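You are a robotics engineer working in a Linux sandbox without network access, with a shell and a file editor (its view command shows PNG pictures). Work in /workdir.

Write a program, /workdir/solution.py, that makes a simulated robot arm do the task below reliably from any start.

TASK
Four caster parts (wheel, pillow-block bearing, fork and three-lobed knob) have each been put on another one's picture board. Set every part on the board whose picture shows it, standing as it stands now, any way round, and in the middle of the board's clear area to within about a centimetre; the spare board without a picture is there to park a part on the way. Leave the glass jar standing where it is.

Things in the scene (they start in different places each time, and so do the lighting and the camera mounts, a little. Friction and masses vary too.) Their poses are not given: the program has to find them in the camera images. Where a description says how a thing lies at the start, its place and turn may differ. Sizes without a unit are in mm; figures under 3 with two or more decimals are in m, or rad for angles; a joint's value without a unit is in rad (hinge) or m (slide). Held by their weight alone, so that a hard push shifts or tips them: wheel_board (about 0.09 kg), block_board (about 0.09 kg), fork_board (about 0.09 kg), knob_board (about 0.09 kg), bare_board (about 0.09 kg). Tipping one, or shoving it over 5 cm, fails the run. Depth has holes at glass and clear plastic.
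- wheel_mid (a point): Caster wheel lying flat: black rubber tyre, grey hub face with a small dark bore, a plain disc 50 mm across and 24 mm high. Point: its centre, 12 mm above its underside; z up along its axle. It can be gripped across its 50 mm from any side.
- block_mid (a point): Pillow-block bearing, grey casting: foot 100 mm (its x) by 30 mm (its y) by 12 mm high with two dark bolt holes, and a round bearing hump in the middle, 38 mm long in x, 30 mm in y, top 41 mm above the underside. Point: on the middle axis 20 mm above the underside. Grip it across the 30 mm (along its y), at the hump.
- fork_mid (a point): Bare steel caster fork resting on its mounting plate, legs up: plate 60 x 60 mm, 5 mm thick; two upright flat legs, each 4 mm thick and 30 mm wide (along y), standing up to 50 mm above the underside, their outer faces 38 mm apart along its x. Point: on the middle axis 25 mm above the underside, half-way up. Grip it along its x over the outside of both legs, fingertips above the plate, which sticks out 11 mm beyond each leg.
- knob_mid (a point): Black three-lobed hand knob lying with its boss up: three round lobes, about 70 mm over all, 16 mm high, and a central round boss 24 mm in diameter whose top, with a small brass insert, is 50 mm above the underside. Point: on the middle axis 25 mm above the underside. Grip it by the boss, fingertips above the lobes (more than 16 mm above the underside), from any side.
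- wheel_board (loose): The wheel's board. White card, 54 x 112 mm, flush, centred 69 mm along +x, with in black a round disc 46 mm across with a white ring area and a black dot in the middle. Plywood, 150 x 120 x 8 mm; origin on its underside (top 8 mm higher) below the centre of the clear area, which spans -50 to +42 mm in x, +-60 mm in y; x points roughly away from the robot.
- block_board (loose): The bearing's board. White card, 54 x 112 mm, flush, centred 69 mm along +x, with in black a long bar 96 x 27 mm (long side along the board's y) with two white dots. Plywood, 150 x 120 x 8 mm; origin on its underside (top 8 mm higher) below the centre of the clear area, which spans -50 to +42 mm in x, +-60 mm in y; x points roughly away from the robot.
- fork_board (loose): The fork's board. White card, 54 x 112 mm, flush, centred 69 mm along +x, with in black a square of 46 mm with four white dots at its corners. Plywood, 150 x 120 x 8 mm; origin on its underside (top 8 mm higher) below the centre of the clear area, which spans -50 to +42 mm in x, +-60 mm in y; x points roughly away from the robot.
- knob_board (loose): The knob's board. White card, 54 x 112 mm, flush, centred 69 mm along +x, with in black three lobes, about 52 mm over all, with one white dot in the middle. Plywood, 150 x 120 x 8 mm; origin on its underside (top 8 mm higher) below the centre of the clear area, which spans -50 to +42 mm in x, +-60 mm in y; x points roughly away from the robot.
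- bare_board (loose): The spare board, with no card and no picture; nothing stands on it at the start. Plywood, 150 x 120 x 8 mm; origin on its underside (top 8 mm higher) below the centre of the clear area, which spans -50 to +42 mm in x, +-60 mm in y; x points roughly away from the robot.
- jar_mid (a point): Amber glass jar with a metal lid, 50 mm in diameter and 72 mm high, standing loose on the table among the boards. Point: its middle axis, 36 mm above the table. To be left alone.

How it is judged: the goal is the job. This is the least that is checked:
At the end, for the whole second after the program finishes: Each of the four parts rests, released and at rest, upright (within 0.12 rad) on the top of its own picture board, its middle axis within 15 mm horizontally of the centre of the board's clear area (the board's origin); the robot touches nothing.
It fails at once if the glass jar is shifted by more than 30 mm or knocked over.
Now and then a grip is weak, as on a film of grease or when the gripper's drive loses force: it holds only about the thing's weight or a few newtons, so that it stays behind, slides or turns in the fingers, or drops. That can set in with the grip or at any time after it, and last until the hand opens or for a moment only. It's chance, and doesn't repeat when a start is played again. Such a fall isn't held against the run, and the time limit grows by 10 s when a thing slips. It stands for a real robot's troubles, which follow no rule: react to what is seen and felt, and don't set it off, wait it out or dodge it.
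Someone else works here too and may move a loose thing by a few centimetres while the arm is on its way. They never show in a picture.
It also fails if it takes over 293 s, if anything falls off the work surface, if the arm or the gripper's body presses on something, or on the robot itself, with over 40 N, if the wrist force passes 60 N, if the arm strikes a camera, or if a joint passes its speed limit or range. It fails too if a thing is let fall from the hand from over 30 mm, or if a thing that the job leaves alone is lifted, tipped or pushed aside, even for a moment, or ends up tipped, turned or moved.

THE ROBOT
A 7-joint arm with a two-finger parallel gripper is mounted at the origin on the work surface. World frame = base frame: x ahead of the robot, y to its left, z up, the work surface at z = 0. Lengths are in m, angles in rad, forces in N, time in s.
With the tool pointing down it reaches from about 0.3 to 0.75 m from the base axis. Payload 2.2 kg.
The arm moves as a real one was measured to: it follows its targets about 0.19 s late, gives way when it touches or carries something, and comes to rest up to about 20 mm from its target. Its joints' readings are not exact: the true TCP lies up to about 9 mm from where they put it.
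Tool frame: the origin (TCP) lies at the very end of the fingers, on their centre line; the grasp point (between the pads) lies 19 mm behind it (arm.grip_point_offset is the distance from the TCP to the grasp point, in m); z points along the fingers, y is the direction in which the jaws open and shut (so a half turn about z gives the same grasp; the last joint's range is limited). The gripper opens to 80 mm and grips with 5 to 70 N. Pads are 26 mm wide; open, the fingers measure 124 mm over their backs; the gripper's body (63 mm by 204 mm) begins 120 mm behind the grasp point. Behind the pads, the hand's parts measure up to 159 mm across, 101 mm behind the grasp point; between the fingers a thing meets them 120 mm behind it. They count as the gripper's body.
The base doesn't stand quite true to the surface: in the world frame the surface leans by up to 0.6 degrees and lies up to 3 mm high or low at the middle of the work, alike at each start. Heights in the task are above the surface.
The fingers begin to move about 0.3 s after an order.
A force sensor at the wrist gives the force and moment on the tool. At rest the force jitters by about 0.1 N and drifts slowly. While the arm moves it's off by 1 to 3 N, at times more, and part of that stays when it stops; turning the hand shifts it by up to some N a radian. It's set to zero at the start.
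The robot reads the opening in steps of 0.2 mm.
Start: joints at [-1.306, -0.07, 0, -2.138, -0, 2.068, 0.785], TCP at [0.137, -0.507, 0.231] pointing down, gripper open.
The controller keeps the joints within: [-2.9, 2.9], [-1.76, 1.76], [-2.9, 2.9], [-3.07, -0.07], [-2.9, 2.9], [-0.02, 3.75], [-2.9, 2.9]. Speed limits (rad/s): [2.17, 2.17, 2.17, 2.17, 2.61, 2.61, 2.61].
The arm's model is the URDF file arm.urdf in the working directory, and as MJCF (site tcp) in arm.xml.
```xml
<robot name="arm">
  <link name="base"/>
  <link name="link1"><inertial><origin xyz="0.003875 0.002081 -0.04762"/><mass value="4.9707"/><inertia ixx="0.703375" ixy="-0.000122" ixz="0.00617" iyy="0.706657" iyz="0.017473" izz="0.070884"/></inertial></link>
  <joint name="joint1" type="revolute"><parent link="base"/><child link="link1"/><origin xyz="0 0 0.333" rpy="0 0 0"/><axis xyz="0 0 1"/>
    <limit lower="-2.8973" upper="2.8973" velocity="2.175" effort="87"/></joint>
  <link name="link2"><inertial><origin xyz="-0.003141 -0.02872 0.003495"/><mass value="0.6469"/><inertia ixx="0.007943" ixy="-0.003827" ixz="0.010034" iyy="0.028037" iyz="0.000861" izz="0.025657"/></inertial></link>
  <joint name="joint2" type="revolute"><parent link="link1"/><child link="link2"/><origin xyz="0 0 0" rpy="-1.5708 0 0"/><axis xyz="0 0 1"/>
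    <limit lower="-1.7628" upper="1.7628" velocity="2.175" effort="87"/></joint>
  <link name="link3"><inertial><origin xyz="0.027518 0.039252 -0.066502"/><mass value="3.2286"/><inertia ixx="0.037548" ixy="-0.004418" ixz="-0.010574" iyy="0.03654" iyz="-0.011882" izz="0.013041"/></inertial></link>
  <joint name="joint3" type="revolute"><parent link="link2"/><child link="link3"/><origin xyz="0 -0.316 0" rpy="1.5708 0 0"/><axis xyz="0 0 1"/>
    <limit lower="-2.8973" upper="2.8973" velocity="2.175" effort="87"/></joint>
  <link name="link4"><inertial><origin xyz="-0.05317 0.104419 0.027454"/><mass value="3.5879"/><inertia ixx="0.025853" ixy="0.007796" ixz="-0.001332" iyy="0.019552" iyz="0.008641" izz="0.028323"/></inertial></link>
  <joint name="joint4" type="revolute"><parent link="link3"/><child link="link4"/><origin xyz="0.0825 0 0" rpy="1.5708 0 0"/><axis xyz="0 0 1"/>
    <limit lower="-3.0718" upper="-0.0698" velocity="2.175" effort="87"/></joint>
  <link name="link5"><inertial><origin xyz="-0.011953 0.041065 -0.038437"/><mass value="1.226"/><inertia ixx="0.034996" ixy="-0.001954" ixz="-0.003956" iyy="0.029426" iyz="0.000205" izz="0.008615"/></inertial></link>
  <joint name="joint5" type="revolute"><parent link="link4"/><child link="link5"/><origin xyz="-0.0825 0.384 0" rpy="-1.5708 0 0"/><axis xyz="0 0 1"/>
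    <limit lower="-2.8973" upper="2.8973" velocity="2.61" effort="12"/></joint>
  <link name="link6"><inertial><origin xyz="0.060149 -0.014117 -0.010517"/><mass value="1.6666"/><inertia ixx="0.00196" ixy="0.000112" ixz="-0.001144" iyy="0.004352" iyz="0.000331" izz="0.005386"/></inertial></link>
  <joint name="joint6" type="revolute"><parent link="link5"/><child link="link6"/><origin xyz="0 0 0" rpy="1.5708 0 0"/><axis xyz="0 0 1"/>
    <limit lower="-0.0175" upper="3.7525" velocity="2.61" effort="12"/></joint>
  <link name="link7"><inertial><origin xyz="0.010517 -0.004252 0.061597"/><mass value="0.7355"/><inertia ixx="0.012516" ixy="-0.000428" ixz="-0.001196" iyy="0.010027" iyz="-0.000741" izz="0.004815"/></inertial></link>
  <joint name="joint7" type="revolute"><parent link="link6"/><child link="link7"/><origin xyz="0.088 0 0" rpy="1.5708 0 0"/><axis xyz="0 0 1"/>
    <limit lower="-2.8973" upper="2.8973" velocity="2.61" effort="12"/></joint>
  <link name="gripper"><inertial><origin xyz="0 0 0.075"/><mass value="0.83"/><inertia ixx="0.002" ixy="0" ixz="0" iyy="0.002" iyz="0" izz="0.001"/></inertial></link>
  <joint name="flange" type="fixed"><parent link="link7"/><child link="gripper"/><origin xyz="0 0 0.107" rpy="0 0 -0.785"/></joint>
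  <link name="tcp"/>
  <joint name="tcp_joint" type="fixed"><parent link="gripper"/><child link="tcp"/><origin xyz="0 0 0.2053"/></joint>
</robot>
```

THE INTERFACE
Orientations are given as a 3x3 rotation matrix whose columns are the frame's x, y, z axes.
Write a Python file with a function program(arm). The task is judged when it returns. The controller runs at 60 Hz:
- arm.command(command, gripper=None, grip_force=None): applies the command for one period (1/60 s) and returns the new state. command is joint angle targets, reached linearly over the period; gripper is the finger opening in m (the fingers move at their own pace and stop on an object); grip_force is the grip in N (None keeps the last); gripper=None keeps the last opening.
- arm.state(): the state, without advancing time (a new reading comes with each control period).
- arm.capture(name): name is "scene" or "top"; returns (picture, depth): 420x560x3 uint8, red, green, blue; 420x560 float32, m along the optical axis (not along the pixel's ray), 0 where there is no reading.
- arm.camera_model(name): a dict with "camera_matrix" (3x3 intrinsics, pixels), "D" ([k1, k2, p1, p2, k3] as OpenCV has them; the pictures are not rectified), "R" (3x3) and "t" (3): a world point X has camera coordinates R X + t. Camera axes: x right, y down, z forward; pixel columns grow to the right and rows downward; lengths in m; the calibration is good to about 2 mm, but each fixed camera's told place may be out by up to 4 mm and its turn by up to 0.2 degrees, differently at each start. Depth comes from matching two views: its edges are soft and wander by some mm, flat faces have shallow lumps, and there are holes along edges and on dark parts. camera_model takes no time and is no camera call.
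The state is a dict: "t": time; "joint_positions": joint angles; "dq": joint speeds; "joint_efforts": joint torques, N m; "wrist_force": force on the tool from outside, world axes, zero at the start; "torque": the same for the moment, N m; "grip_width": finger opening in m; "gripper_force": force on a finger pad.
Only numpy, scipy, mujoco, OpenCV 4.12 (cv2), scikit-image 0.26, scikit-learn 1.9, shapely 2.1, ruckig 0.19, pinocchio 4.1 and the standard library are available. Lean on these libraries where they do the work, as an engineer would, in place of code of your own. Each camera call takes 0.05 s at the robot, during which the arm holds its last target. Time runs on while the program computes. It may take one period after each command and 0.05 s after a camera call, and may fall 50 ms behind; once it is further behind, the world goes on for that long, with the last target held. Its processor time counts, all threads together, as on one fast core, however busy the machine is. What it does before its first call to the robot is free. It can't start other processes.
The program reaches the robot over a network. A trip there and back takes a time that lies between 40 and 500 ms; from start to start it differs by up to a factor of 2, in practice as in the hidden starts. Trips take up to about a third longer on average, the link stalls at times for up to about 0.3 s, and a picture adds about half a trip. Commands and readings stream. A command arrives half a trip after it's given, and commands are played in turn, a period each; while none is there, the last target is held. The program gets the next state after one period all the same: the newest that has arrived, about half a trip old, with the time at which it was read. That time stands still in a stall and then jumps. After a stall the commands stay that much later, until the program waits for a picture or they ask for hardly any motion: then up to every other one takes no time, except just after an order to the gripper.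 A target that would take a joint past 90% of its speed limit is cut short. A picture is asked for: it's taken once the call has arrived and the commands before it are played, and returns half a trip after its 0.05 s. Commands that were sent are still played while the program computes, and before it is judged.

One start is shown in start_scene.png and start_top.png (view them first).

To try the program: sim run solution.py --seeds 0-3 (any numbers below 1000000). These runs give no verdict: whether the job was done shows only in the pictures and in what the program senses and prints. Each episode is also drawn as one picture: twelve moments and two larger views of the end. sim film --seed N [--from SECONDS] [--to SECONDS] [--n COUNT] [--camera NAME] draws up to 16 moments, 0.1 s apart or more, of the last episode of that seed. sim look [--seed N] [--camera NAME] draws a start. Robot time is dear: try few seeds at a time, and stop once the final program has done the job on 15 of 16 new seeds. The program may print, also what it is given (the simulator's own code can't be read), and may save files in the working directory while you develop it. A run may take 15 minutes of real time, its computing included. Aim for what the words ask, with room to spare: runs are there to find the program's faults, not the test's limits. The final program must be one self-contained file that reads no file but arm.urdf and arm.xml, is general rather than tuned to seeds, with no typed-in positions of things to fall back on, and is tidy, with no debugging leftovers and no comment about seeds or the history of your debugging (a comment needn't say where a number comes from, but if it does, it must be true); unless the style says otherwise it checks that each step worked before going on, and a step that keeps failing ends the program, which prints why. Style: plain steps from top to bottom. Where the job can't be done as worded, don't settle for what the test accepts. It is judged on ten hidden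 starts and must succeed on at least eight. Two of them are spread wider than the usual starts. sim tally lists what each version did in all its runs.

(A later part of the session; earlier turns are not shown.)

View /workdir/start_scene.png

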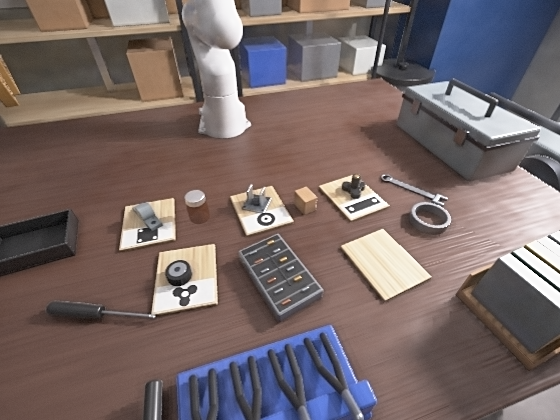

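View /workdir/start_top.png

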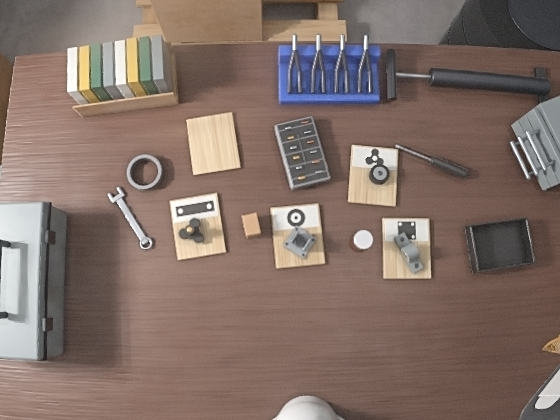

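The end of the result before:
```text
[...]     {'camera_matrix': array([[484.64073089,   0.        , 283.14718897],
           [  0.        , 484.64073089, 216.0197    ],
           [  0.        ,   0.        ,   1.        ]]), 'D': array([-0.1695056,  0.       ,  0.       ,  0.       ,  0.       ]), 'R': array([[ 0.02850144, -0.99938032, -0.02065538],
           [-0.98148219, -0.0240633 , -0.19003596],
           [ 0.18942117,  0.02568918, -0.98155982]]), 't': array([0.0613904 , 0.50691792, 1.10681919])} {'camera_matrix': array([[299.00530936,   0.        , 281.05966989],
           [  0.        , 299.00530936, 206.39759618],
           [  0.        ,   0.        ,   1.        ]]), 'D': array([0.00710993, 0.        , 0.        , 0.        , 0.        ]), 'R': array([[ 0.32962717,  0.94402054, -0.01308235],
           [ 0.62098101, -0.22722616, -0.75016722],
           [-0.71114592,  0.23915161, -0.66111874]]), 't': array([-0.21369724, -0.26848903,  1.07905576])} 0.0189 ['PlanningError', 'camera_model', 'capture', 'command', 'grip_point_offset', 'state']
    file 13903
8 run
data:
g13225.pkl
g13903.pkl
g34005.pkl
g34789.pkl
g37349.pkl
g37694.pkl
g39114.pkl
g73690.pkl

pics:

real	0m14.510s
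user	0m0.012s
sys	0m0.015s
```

```bash
cd /workdir; i=0; for k in 39114 37694 37349 73690 34005 13225 34789 13903; do mv data/g$k.pkl data/s$i.pkl; i=$((i+1)); done
cat > viz.py <<'E'
import pickle,cv2,numpy as np
D=[pickle.load(open(f'data/s{i}.pkl','rb')) for i in range(8)]
for n in('top','scene'):
    im=[d[n][0][0][:,:,::-1] for d in D]
    cv2.imwrite(f'pics/all_{n}.png',np.vstack([np.hstack(im[i:i+3]) if i<6 else np.hstack(im[6:]+[im[0]*0]) for i in(0,3,6)]))
def cloud(dep,m):
    v,u=np.mgrid[:420,:560]
    p=cv2.undistortPointsIter(np.stack([u,v],-1).reshape(-1,1,2).astype(float),m['camera_matrix'],m['D'],None,None,(3,30,1e-9)).reshape(420,560,2)
    X=np.dstack([p,np.ones((420,560))])*dep[...,None]
    return (X-m['t'])@m['R']
d=D[0]
for n in('top','scene'):
    rows=[]
    sl=(slice(90,300),slice(140,460)) if n=='top' else (slice(150,330),slice(100,450))
    rows.append(d[n][0][0][:,:,::-1][sl])
    for k in range(2):
        dep=d[n][k][1];z=cloud(dep,d[n+'_model'])[...,2]
        c=cv2.applyColorMap(np.clip((z+.01)/.08*255,0,255).astype('u1'),cv2.COLORMAP_TURBO);c[dep==0]=0
        rows.append(c[sl])
    cv2.imwrite(f'pics/d_{n}.png',cv2.resize(np.vstack(rows),None,fx=3,fy=3,interpolation=cv2.INTER_NEAREST))
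    m=d[n+'_model'];print(-m['R'].T@m['t'])
E
python viz.py
```

View /workdir/pics/all_top.png

View /workdir/pics/d_top.png

View /workdir/pics/d_scene.png

View /workdir/pics/all_scene.png

```text
[0.30385221 0.04372537 1.17783006]
[ 1.00979427 -0.09884055  0.54711656]
```

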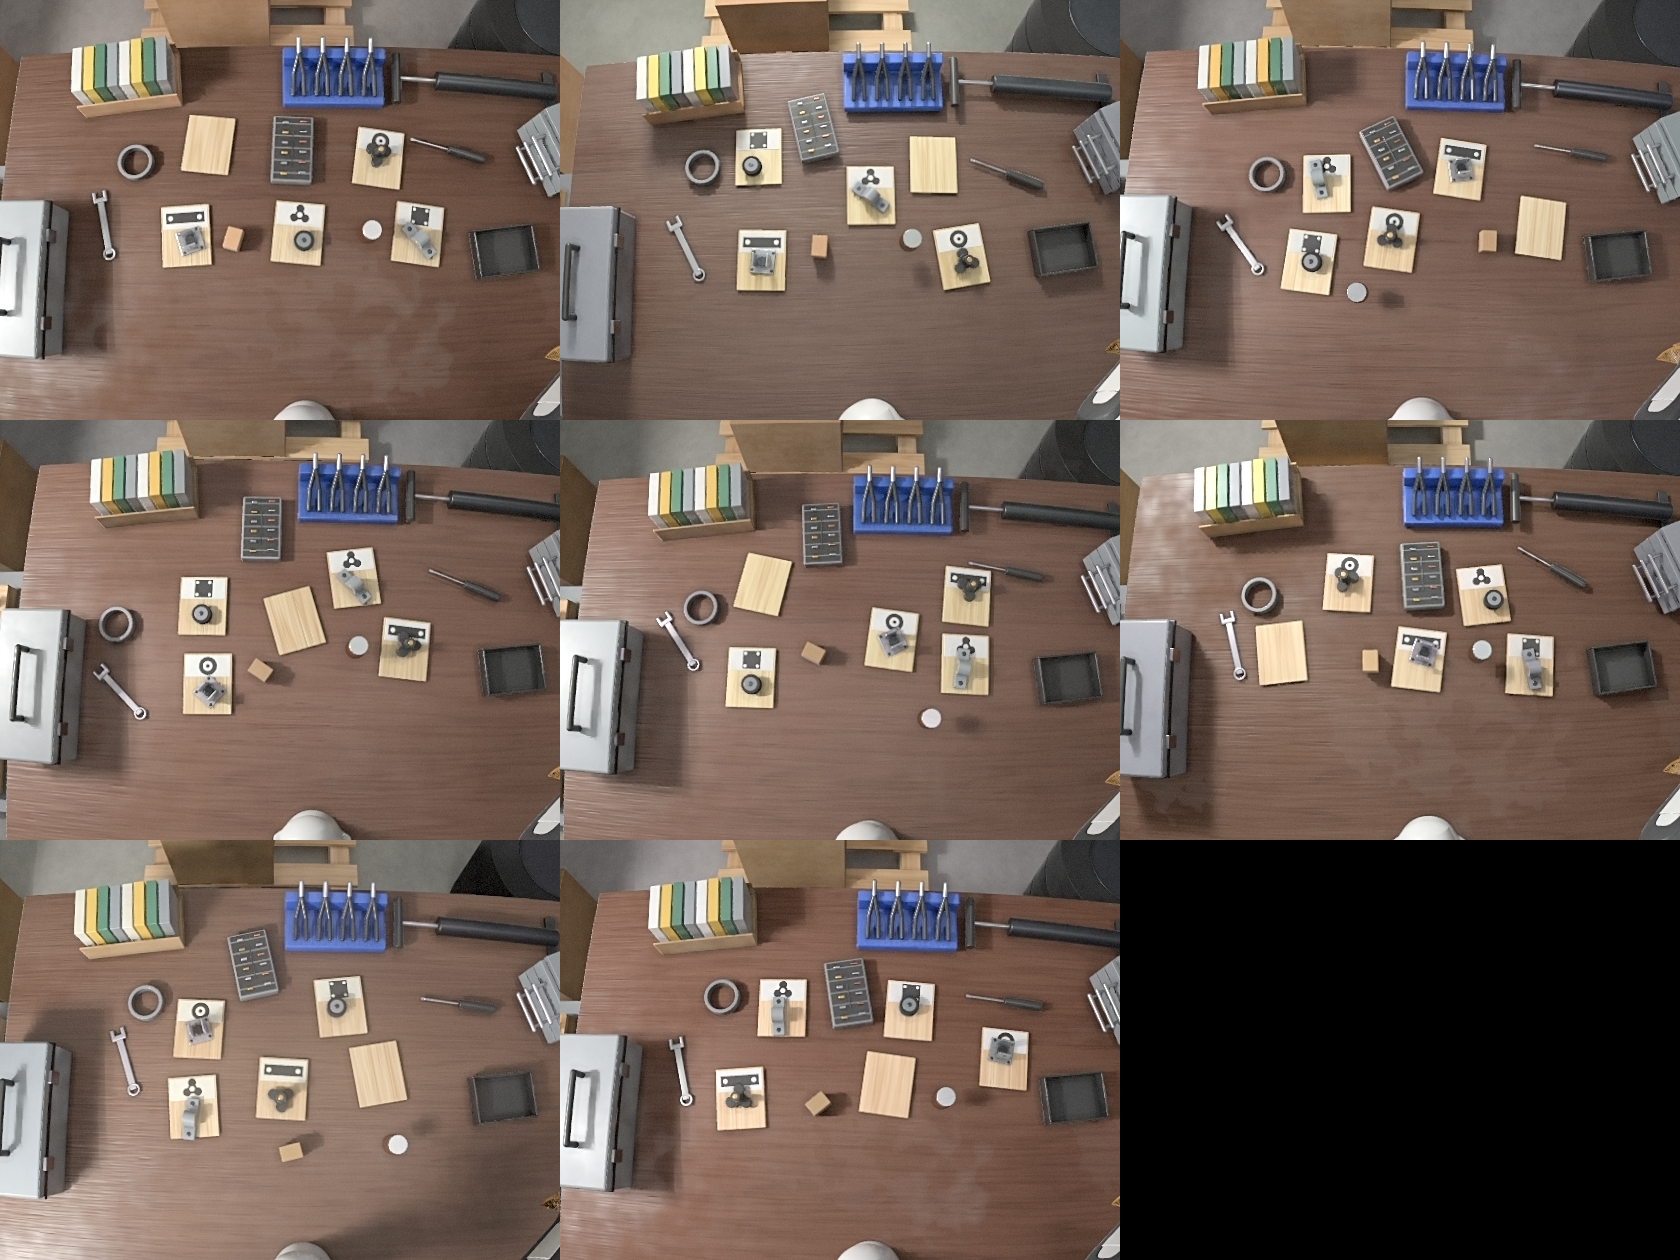

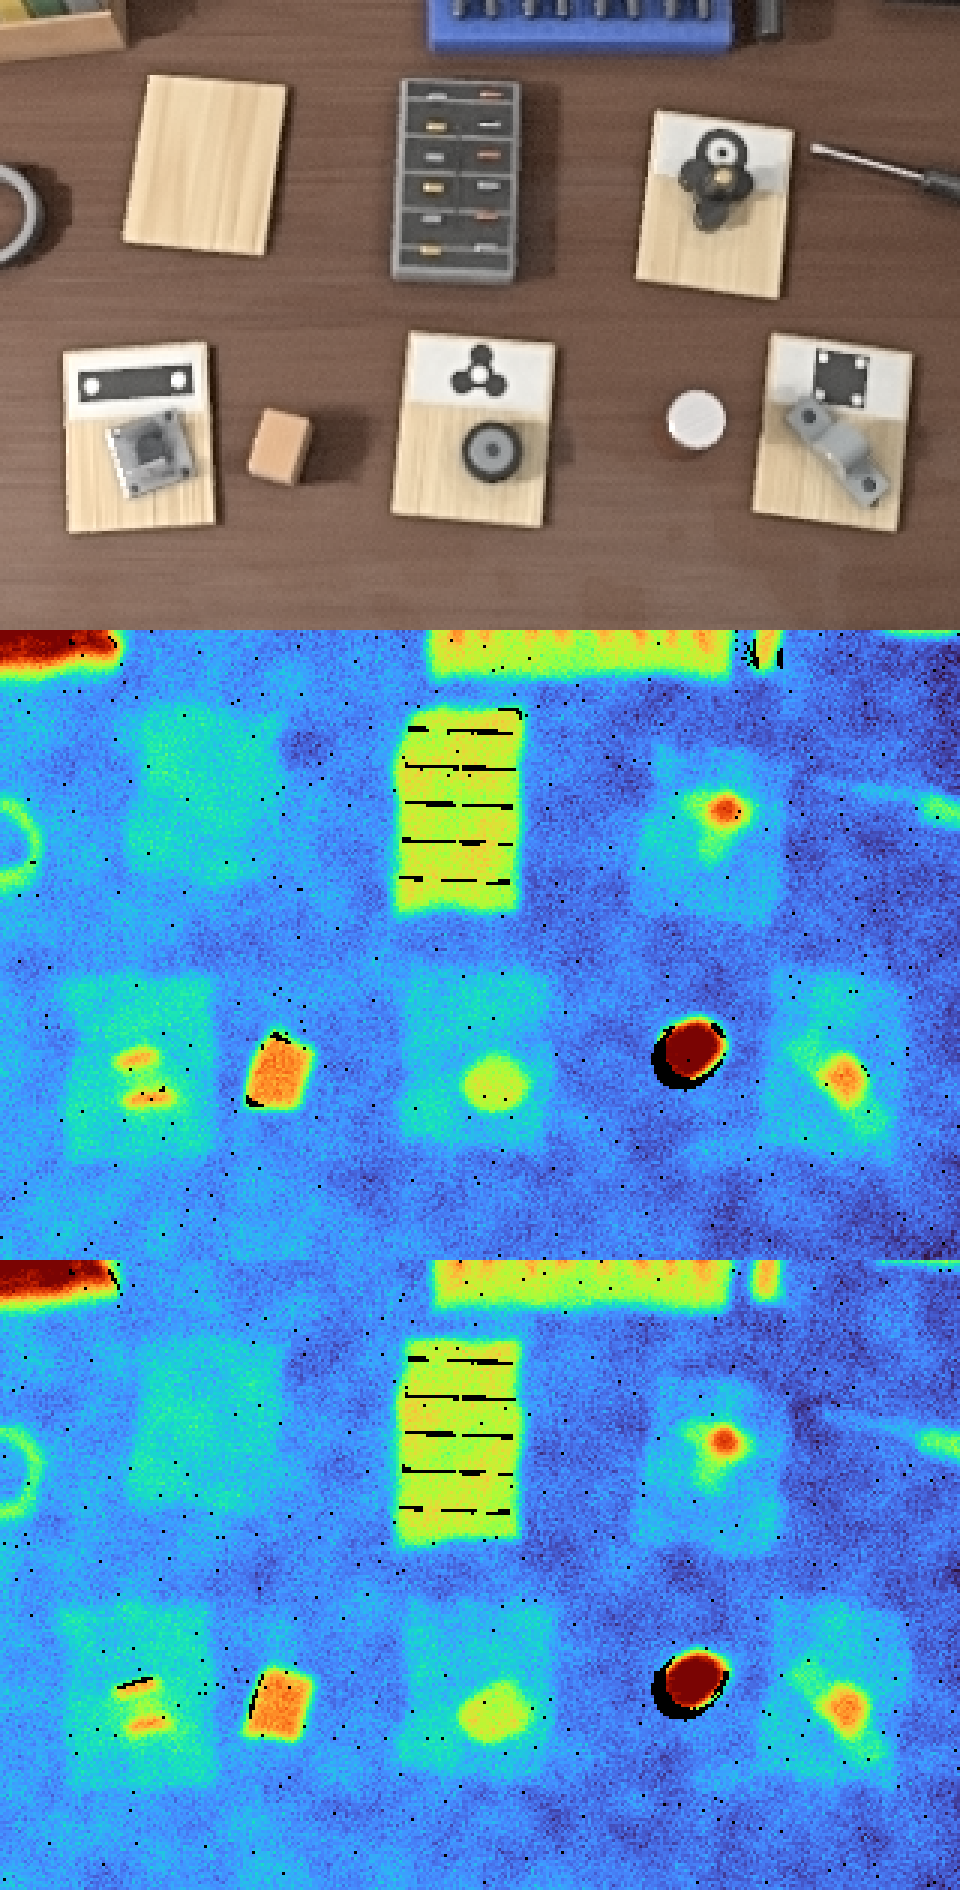

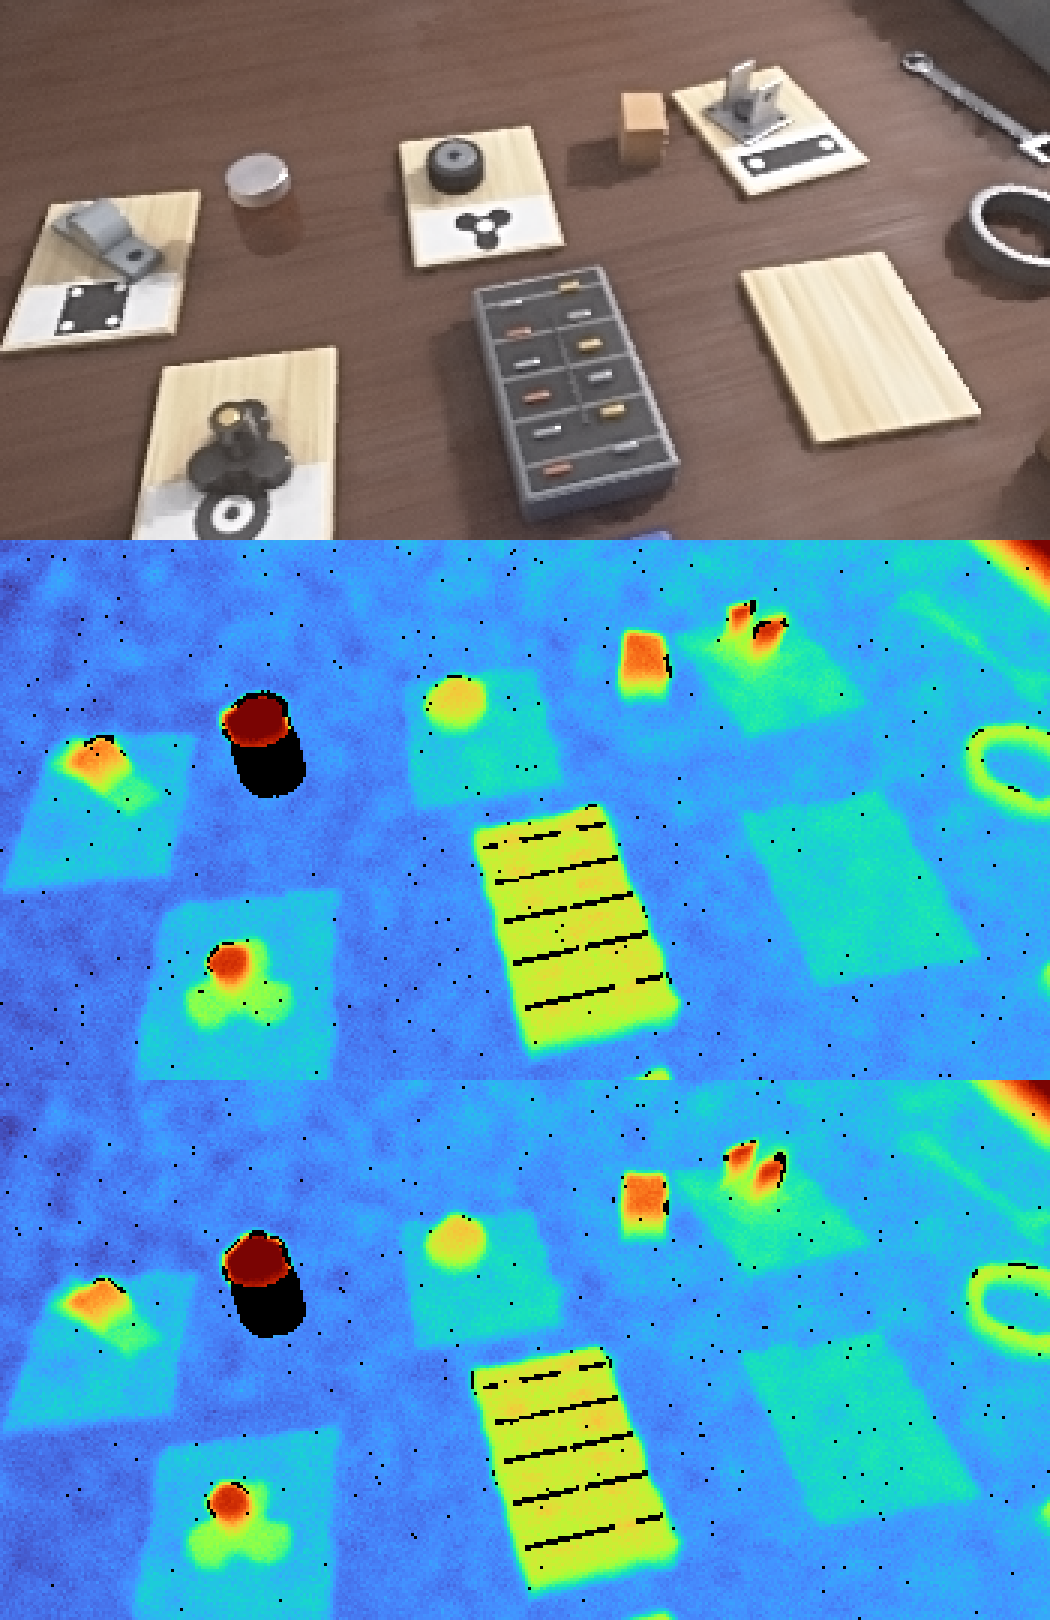

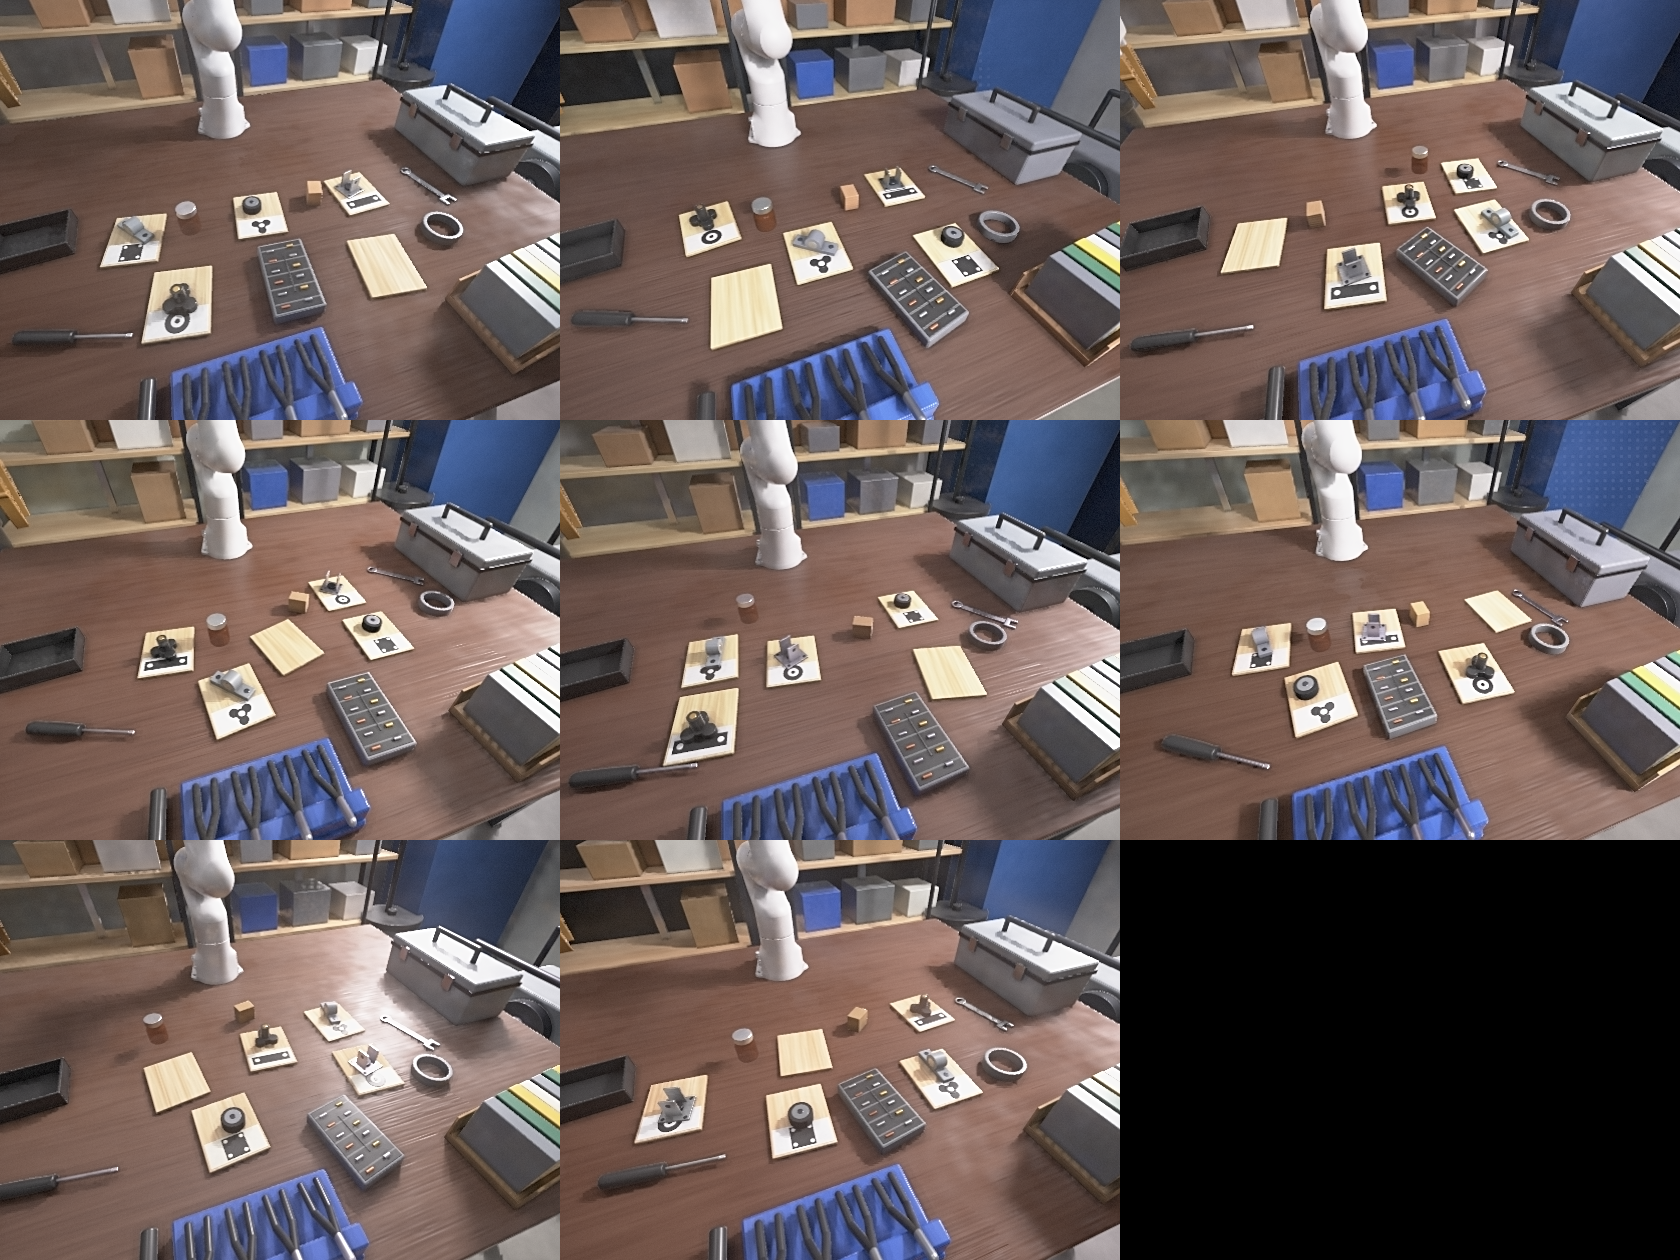

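```bash
cd /workdir; cat > exp1.py <<'E'
import numpy as np, pickle, mujoco
from scipy.spatial.transform import Rotation as Ro
M=mujoco.MjModel.from_xml_path("arm.xml"); Dt=mujoco.MjData(M)
def fk(q):
    Dt.qpos[:]=q; mujoco.mj_kinematics(M,Dt); mujoco.mj_comPos(M,Dt)
    J=np.zeros((6,7)); mujoco.mj_jacSite(M,Dt,J[:3],J[3:],0)
    return Dt.site_xpos[0].copy(),Dt.site_xmat[0].reshape(3,3).copy(),J
def down(y): return Ro.from_euler('z',y).as_matrix()@np.diag([1,-1,-1.])
def ik(p,y,q):
    q=q.copy()
    for _ in range(20):
        x,R,J=fk(q); e=np.r_[p-x,Ro.from_matrix(down(y)@R.T).as_rotvec()]
        if abs(e).max()<1e-6:break
        f=[0,1,3,4,5,6]; q[f]+=np.linalg.solve(J[:,f],e)
    return q
def program(arm):
    log=[];caps=[]
    q=np.array([-1.306,-0.07,0,-2.138,0,2.068,0.785]); p,R,_=fk(q); y=np.arctan2(R[1,0],R[0,0])
    def cmd(q,**k):
        s=arm.command(q,**k); log.append((q.copy(),s)); return s
    def go(p1,y1,T,hold=1.5,cap=True,**k):
        nonlocal q,p,y
        p1=np.array(p1)
        for u in np.linspace(0,1,int(T*60)):
            s=u**3*(10-15*u+6*u*u); q=ik(p+(p1-p)*s,y+(y1-y)*s,q); cmd(q,**k)
        p,y=p1,y1
        for _ in range(int(hold*60)): st=cmd(q)
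        x,R,_=fk(st['joint_positions'])
        print(round(st['t'],2),p,np.round((x-p)*1e3,1),np.round(Ro.from_matrix(R@down(y).T).as_rotvec(),3),np.round((st['joint_positions']-q)*1e3,1),st['wrist_force'].round(2))
        if cap: caps.append((arm.capture('scene'),arm.capture('top'),arm.state()))
    caps.append((arm.capture('scene'),arm.capture('top'),arm.state()))
    go([.45,-.25,.2],0,2.5,cap=False)
    go([.45,-.25,.1],0,1.2)
    go([.45,-.25,.1],1.2,1.5)
    go([.455,-.25,.1],1.2,.5,cap=False)
    go([.46,-.25,.1],1.2,.5,cap=False)
    go([.46,-.245,.1],1.2,.5,cap=False)
    go([.65,-.15,.1],-.7,2.5)
    go([.62,.2,.1],0,2.5)
    go([.42,.25,.1],1.57,2.5)
    go([.45,.0,.1],0,2.5)
    go([.45,.0,.1],0,.1,gripper=0.0,grip_force=30)
    go([.28,.0,.1],0,1.5,gripper=0.08)
    go([.28,.0,.3],0,1.5)
    go([.2,-.35,.2],-1,2)
    pickle.dump((log,caps,arm.camera_model('scene'),arm.camera_model('top')),open('data/exp1.pkl','wb'))
E
sim run exp1.py --seeds 0; python - <<'E'
import pickle,cv2,numpy as np
log,caps,_,_=pickle.load(open('/workdir/data/exp1.pkl','rb'))
for k,n in enumerate(('scene','top')):
    im=[c[k][0][:,:,::-1] for c in caps[1:]]+[caps[0][k][0]]*3
    cv2.imwrite(f'/workdir/pics/e_{n}.png',np.vstack([np.hstack(im[i:i+3]) for i in(0,3,6,9)]))
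E
```

View /workdir/pics/e_scene.png

View /workdir/pics/e_top.png

```text
seed 0: ran (59.84 s, 0.12 s of it while the program computed)
  peaks (forces smoothed over 0.04 s; joint_speed as a share of its limit): {'wrist_N': 1.37, 'joint_speed': 0.6}
  printed:
    5.17 [ 0.45 -0.25  0.2 ] [-7.3  3.6 -3.3] [ 0.006  0.012 -0.015] [ -8.1  -8.6   7.5 -15.7   0.   -6.8  14.6] [-0.95 -0.55 -0.18]
    7.93 [ 0.45 -0.25  0.1 ] [-2.3  1.  -2.6] [ 0.01   0.017 -0.015] [ -8.1  11.1   7.5  11.8   0.  -20.   14.6] [-0.44 -0.04 -0.09]
    12.33 [ 0.45 -0.25  0.1 ] [-2.2  1.  -2.6] [ 0.01   0.017 -0.015] [ -8.1  11.1   7.5  11.8   0.  -20.   14.6] [-0.32 -0.62  0.11]
    15.77 [ 0.455 -0.25   0.1  ] [-6.5  2.3 -2.6] [ 0.01   0.017 -0.012] [ -9.9  -0.2   7.5  -3.4   0.  -16.1   9.9] [-0.5  -0.97  0.08]
    17.73 [ 0.46 -0.25  0.1 ] [-8.7  3.2 -2.2] [ 0.009  0.015 -0.008] [-10.2  -8.4   7.5 -13.5   0.  -12.1   5.3] [-0.55 -0.88 -0.2 ]
    19.75 [ 0.46  -0.245  0.1  ] [-6.7  1.8 -2.2] [ 0.009  0.015 -0.   ] [-10.7  -2.2   7.5  -5.2   0.  -14.3  -3.1] [-0.49 -1.01 -0.22]
    23.75 [ 0.65 -0.15  0.1 ] [-1.6 -1.6 -4.7] [ 0.    -0.014  0.02 ] [-10.7  -8.1   7.5 -29.9   0.   35.7 -24.1] [-0.79  0.02 -0.02]
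    29.13 [0.62 0.2  0.1 ] [-6.2 -0.6 -3.3] [ 0.001  0.006 -0.015] [ -5.8  -8.6   7.5 -22.    0.    8.3  15.7] [-0.62 -0.25  0.1 ]
    34.61 [0.42 0.25 0.1 ] [ 1.2  0.6 -5.9] [-0.013  0.021 -0.015] [ -7.9  31.3   7.5  28.5   0.  -22.1  14.7] [-0.42 -0.99  0.12]
    40.1 [0.45 0.   0.1 ] [-1.3  0.4 -5.1] [0.001 0.024 0.022] [  4.7  23.8  -3.9  18.2   0.  -18.6 -20.8] [-0.84  0.15  0.07]
    43.0 [0.45 0.   0.1 ] [-1.3  0.4 -5.1] [0.001 0.024 0.022] [  4.7  23.8  -3.9  18.2   0.  -18.5 -20.8] [-0.68  0.05  0.11]
    47.48 [0.28 0.   0.1 ] [ 4.7  1.  -3.3] [ 0.002 -0.004  0.022] [  4.7  28.6  -3.9   5.9   0.   26.6 -20.7] [-0.53 -0.29  0.04]
    51.87 [0.28 0.   0.3 ] [ 3.8  0.8 -6.4] [ 0.003 -0.015  0.022] [  4.7  -4.5  -3.9 -22.    0.   32.3 -20.2] [-0.68 -0.28 -0.16]
    56.85 [ 0.2  -0.35  0.2 ] [-3.2  6.2 -4.5] [0.014 0.006 0.021] [  3.7  -3.3  -4.  -11.6   0.   -6.7 -21.4] [-0.27 -0.05 -0.24]
seed 0 drawn, picture: /workdir/pics/film_9_0.png
1 run
```

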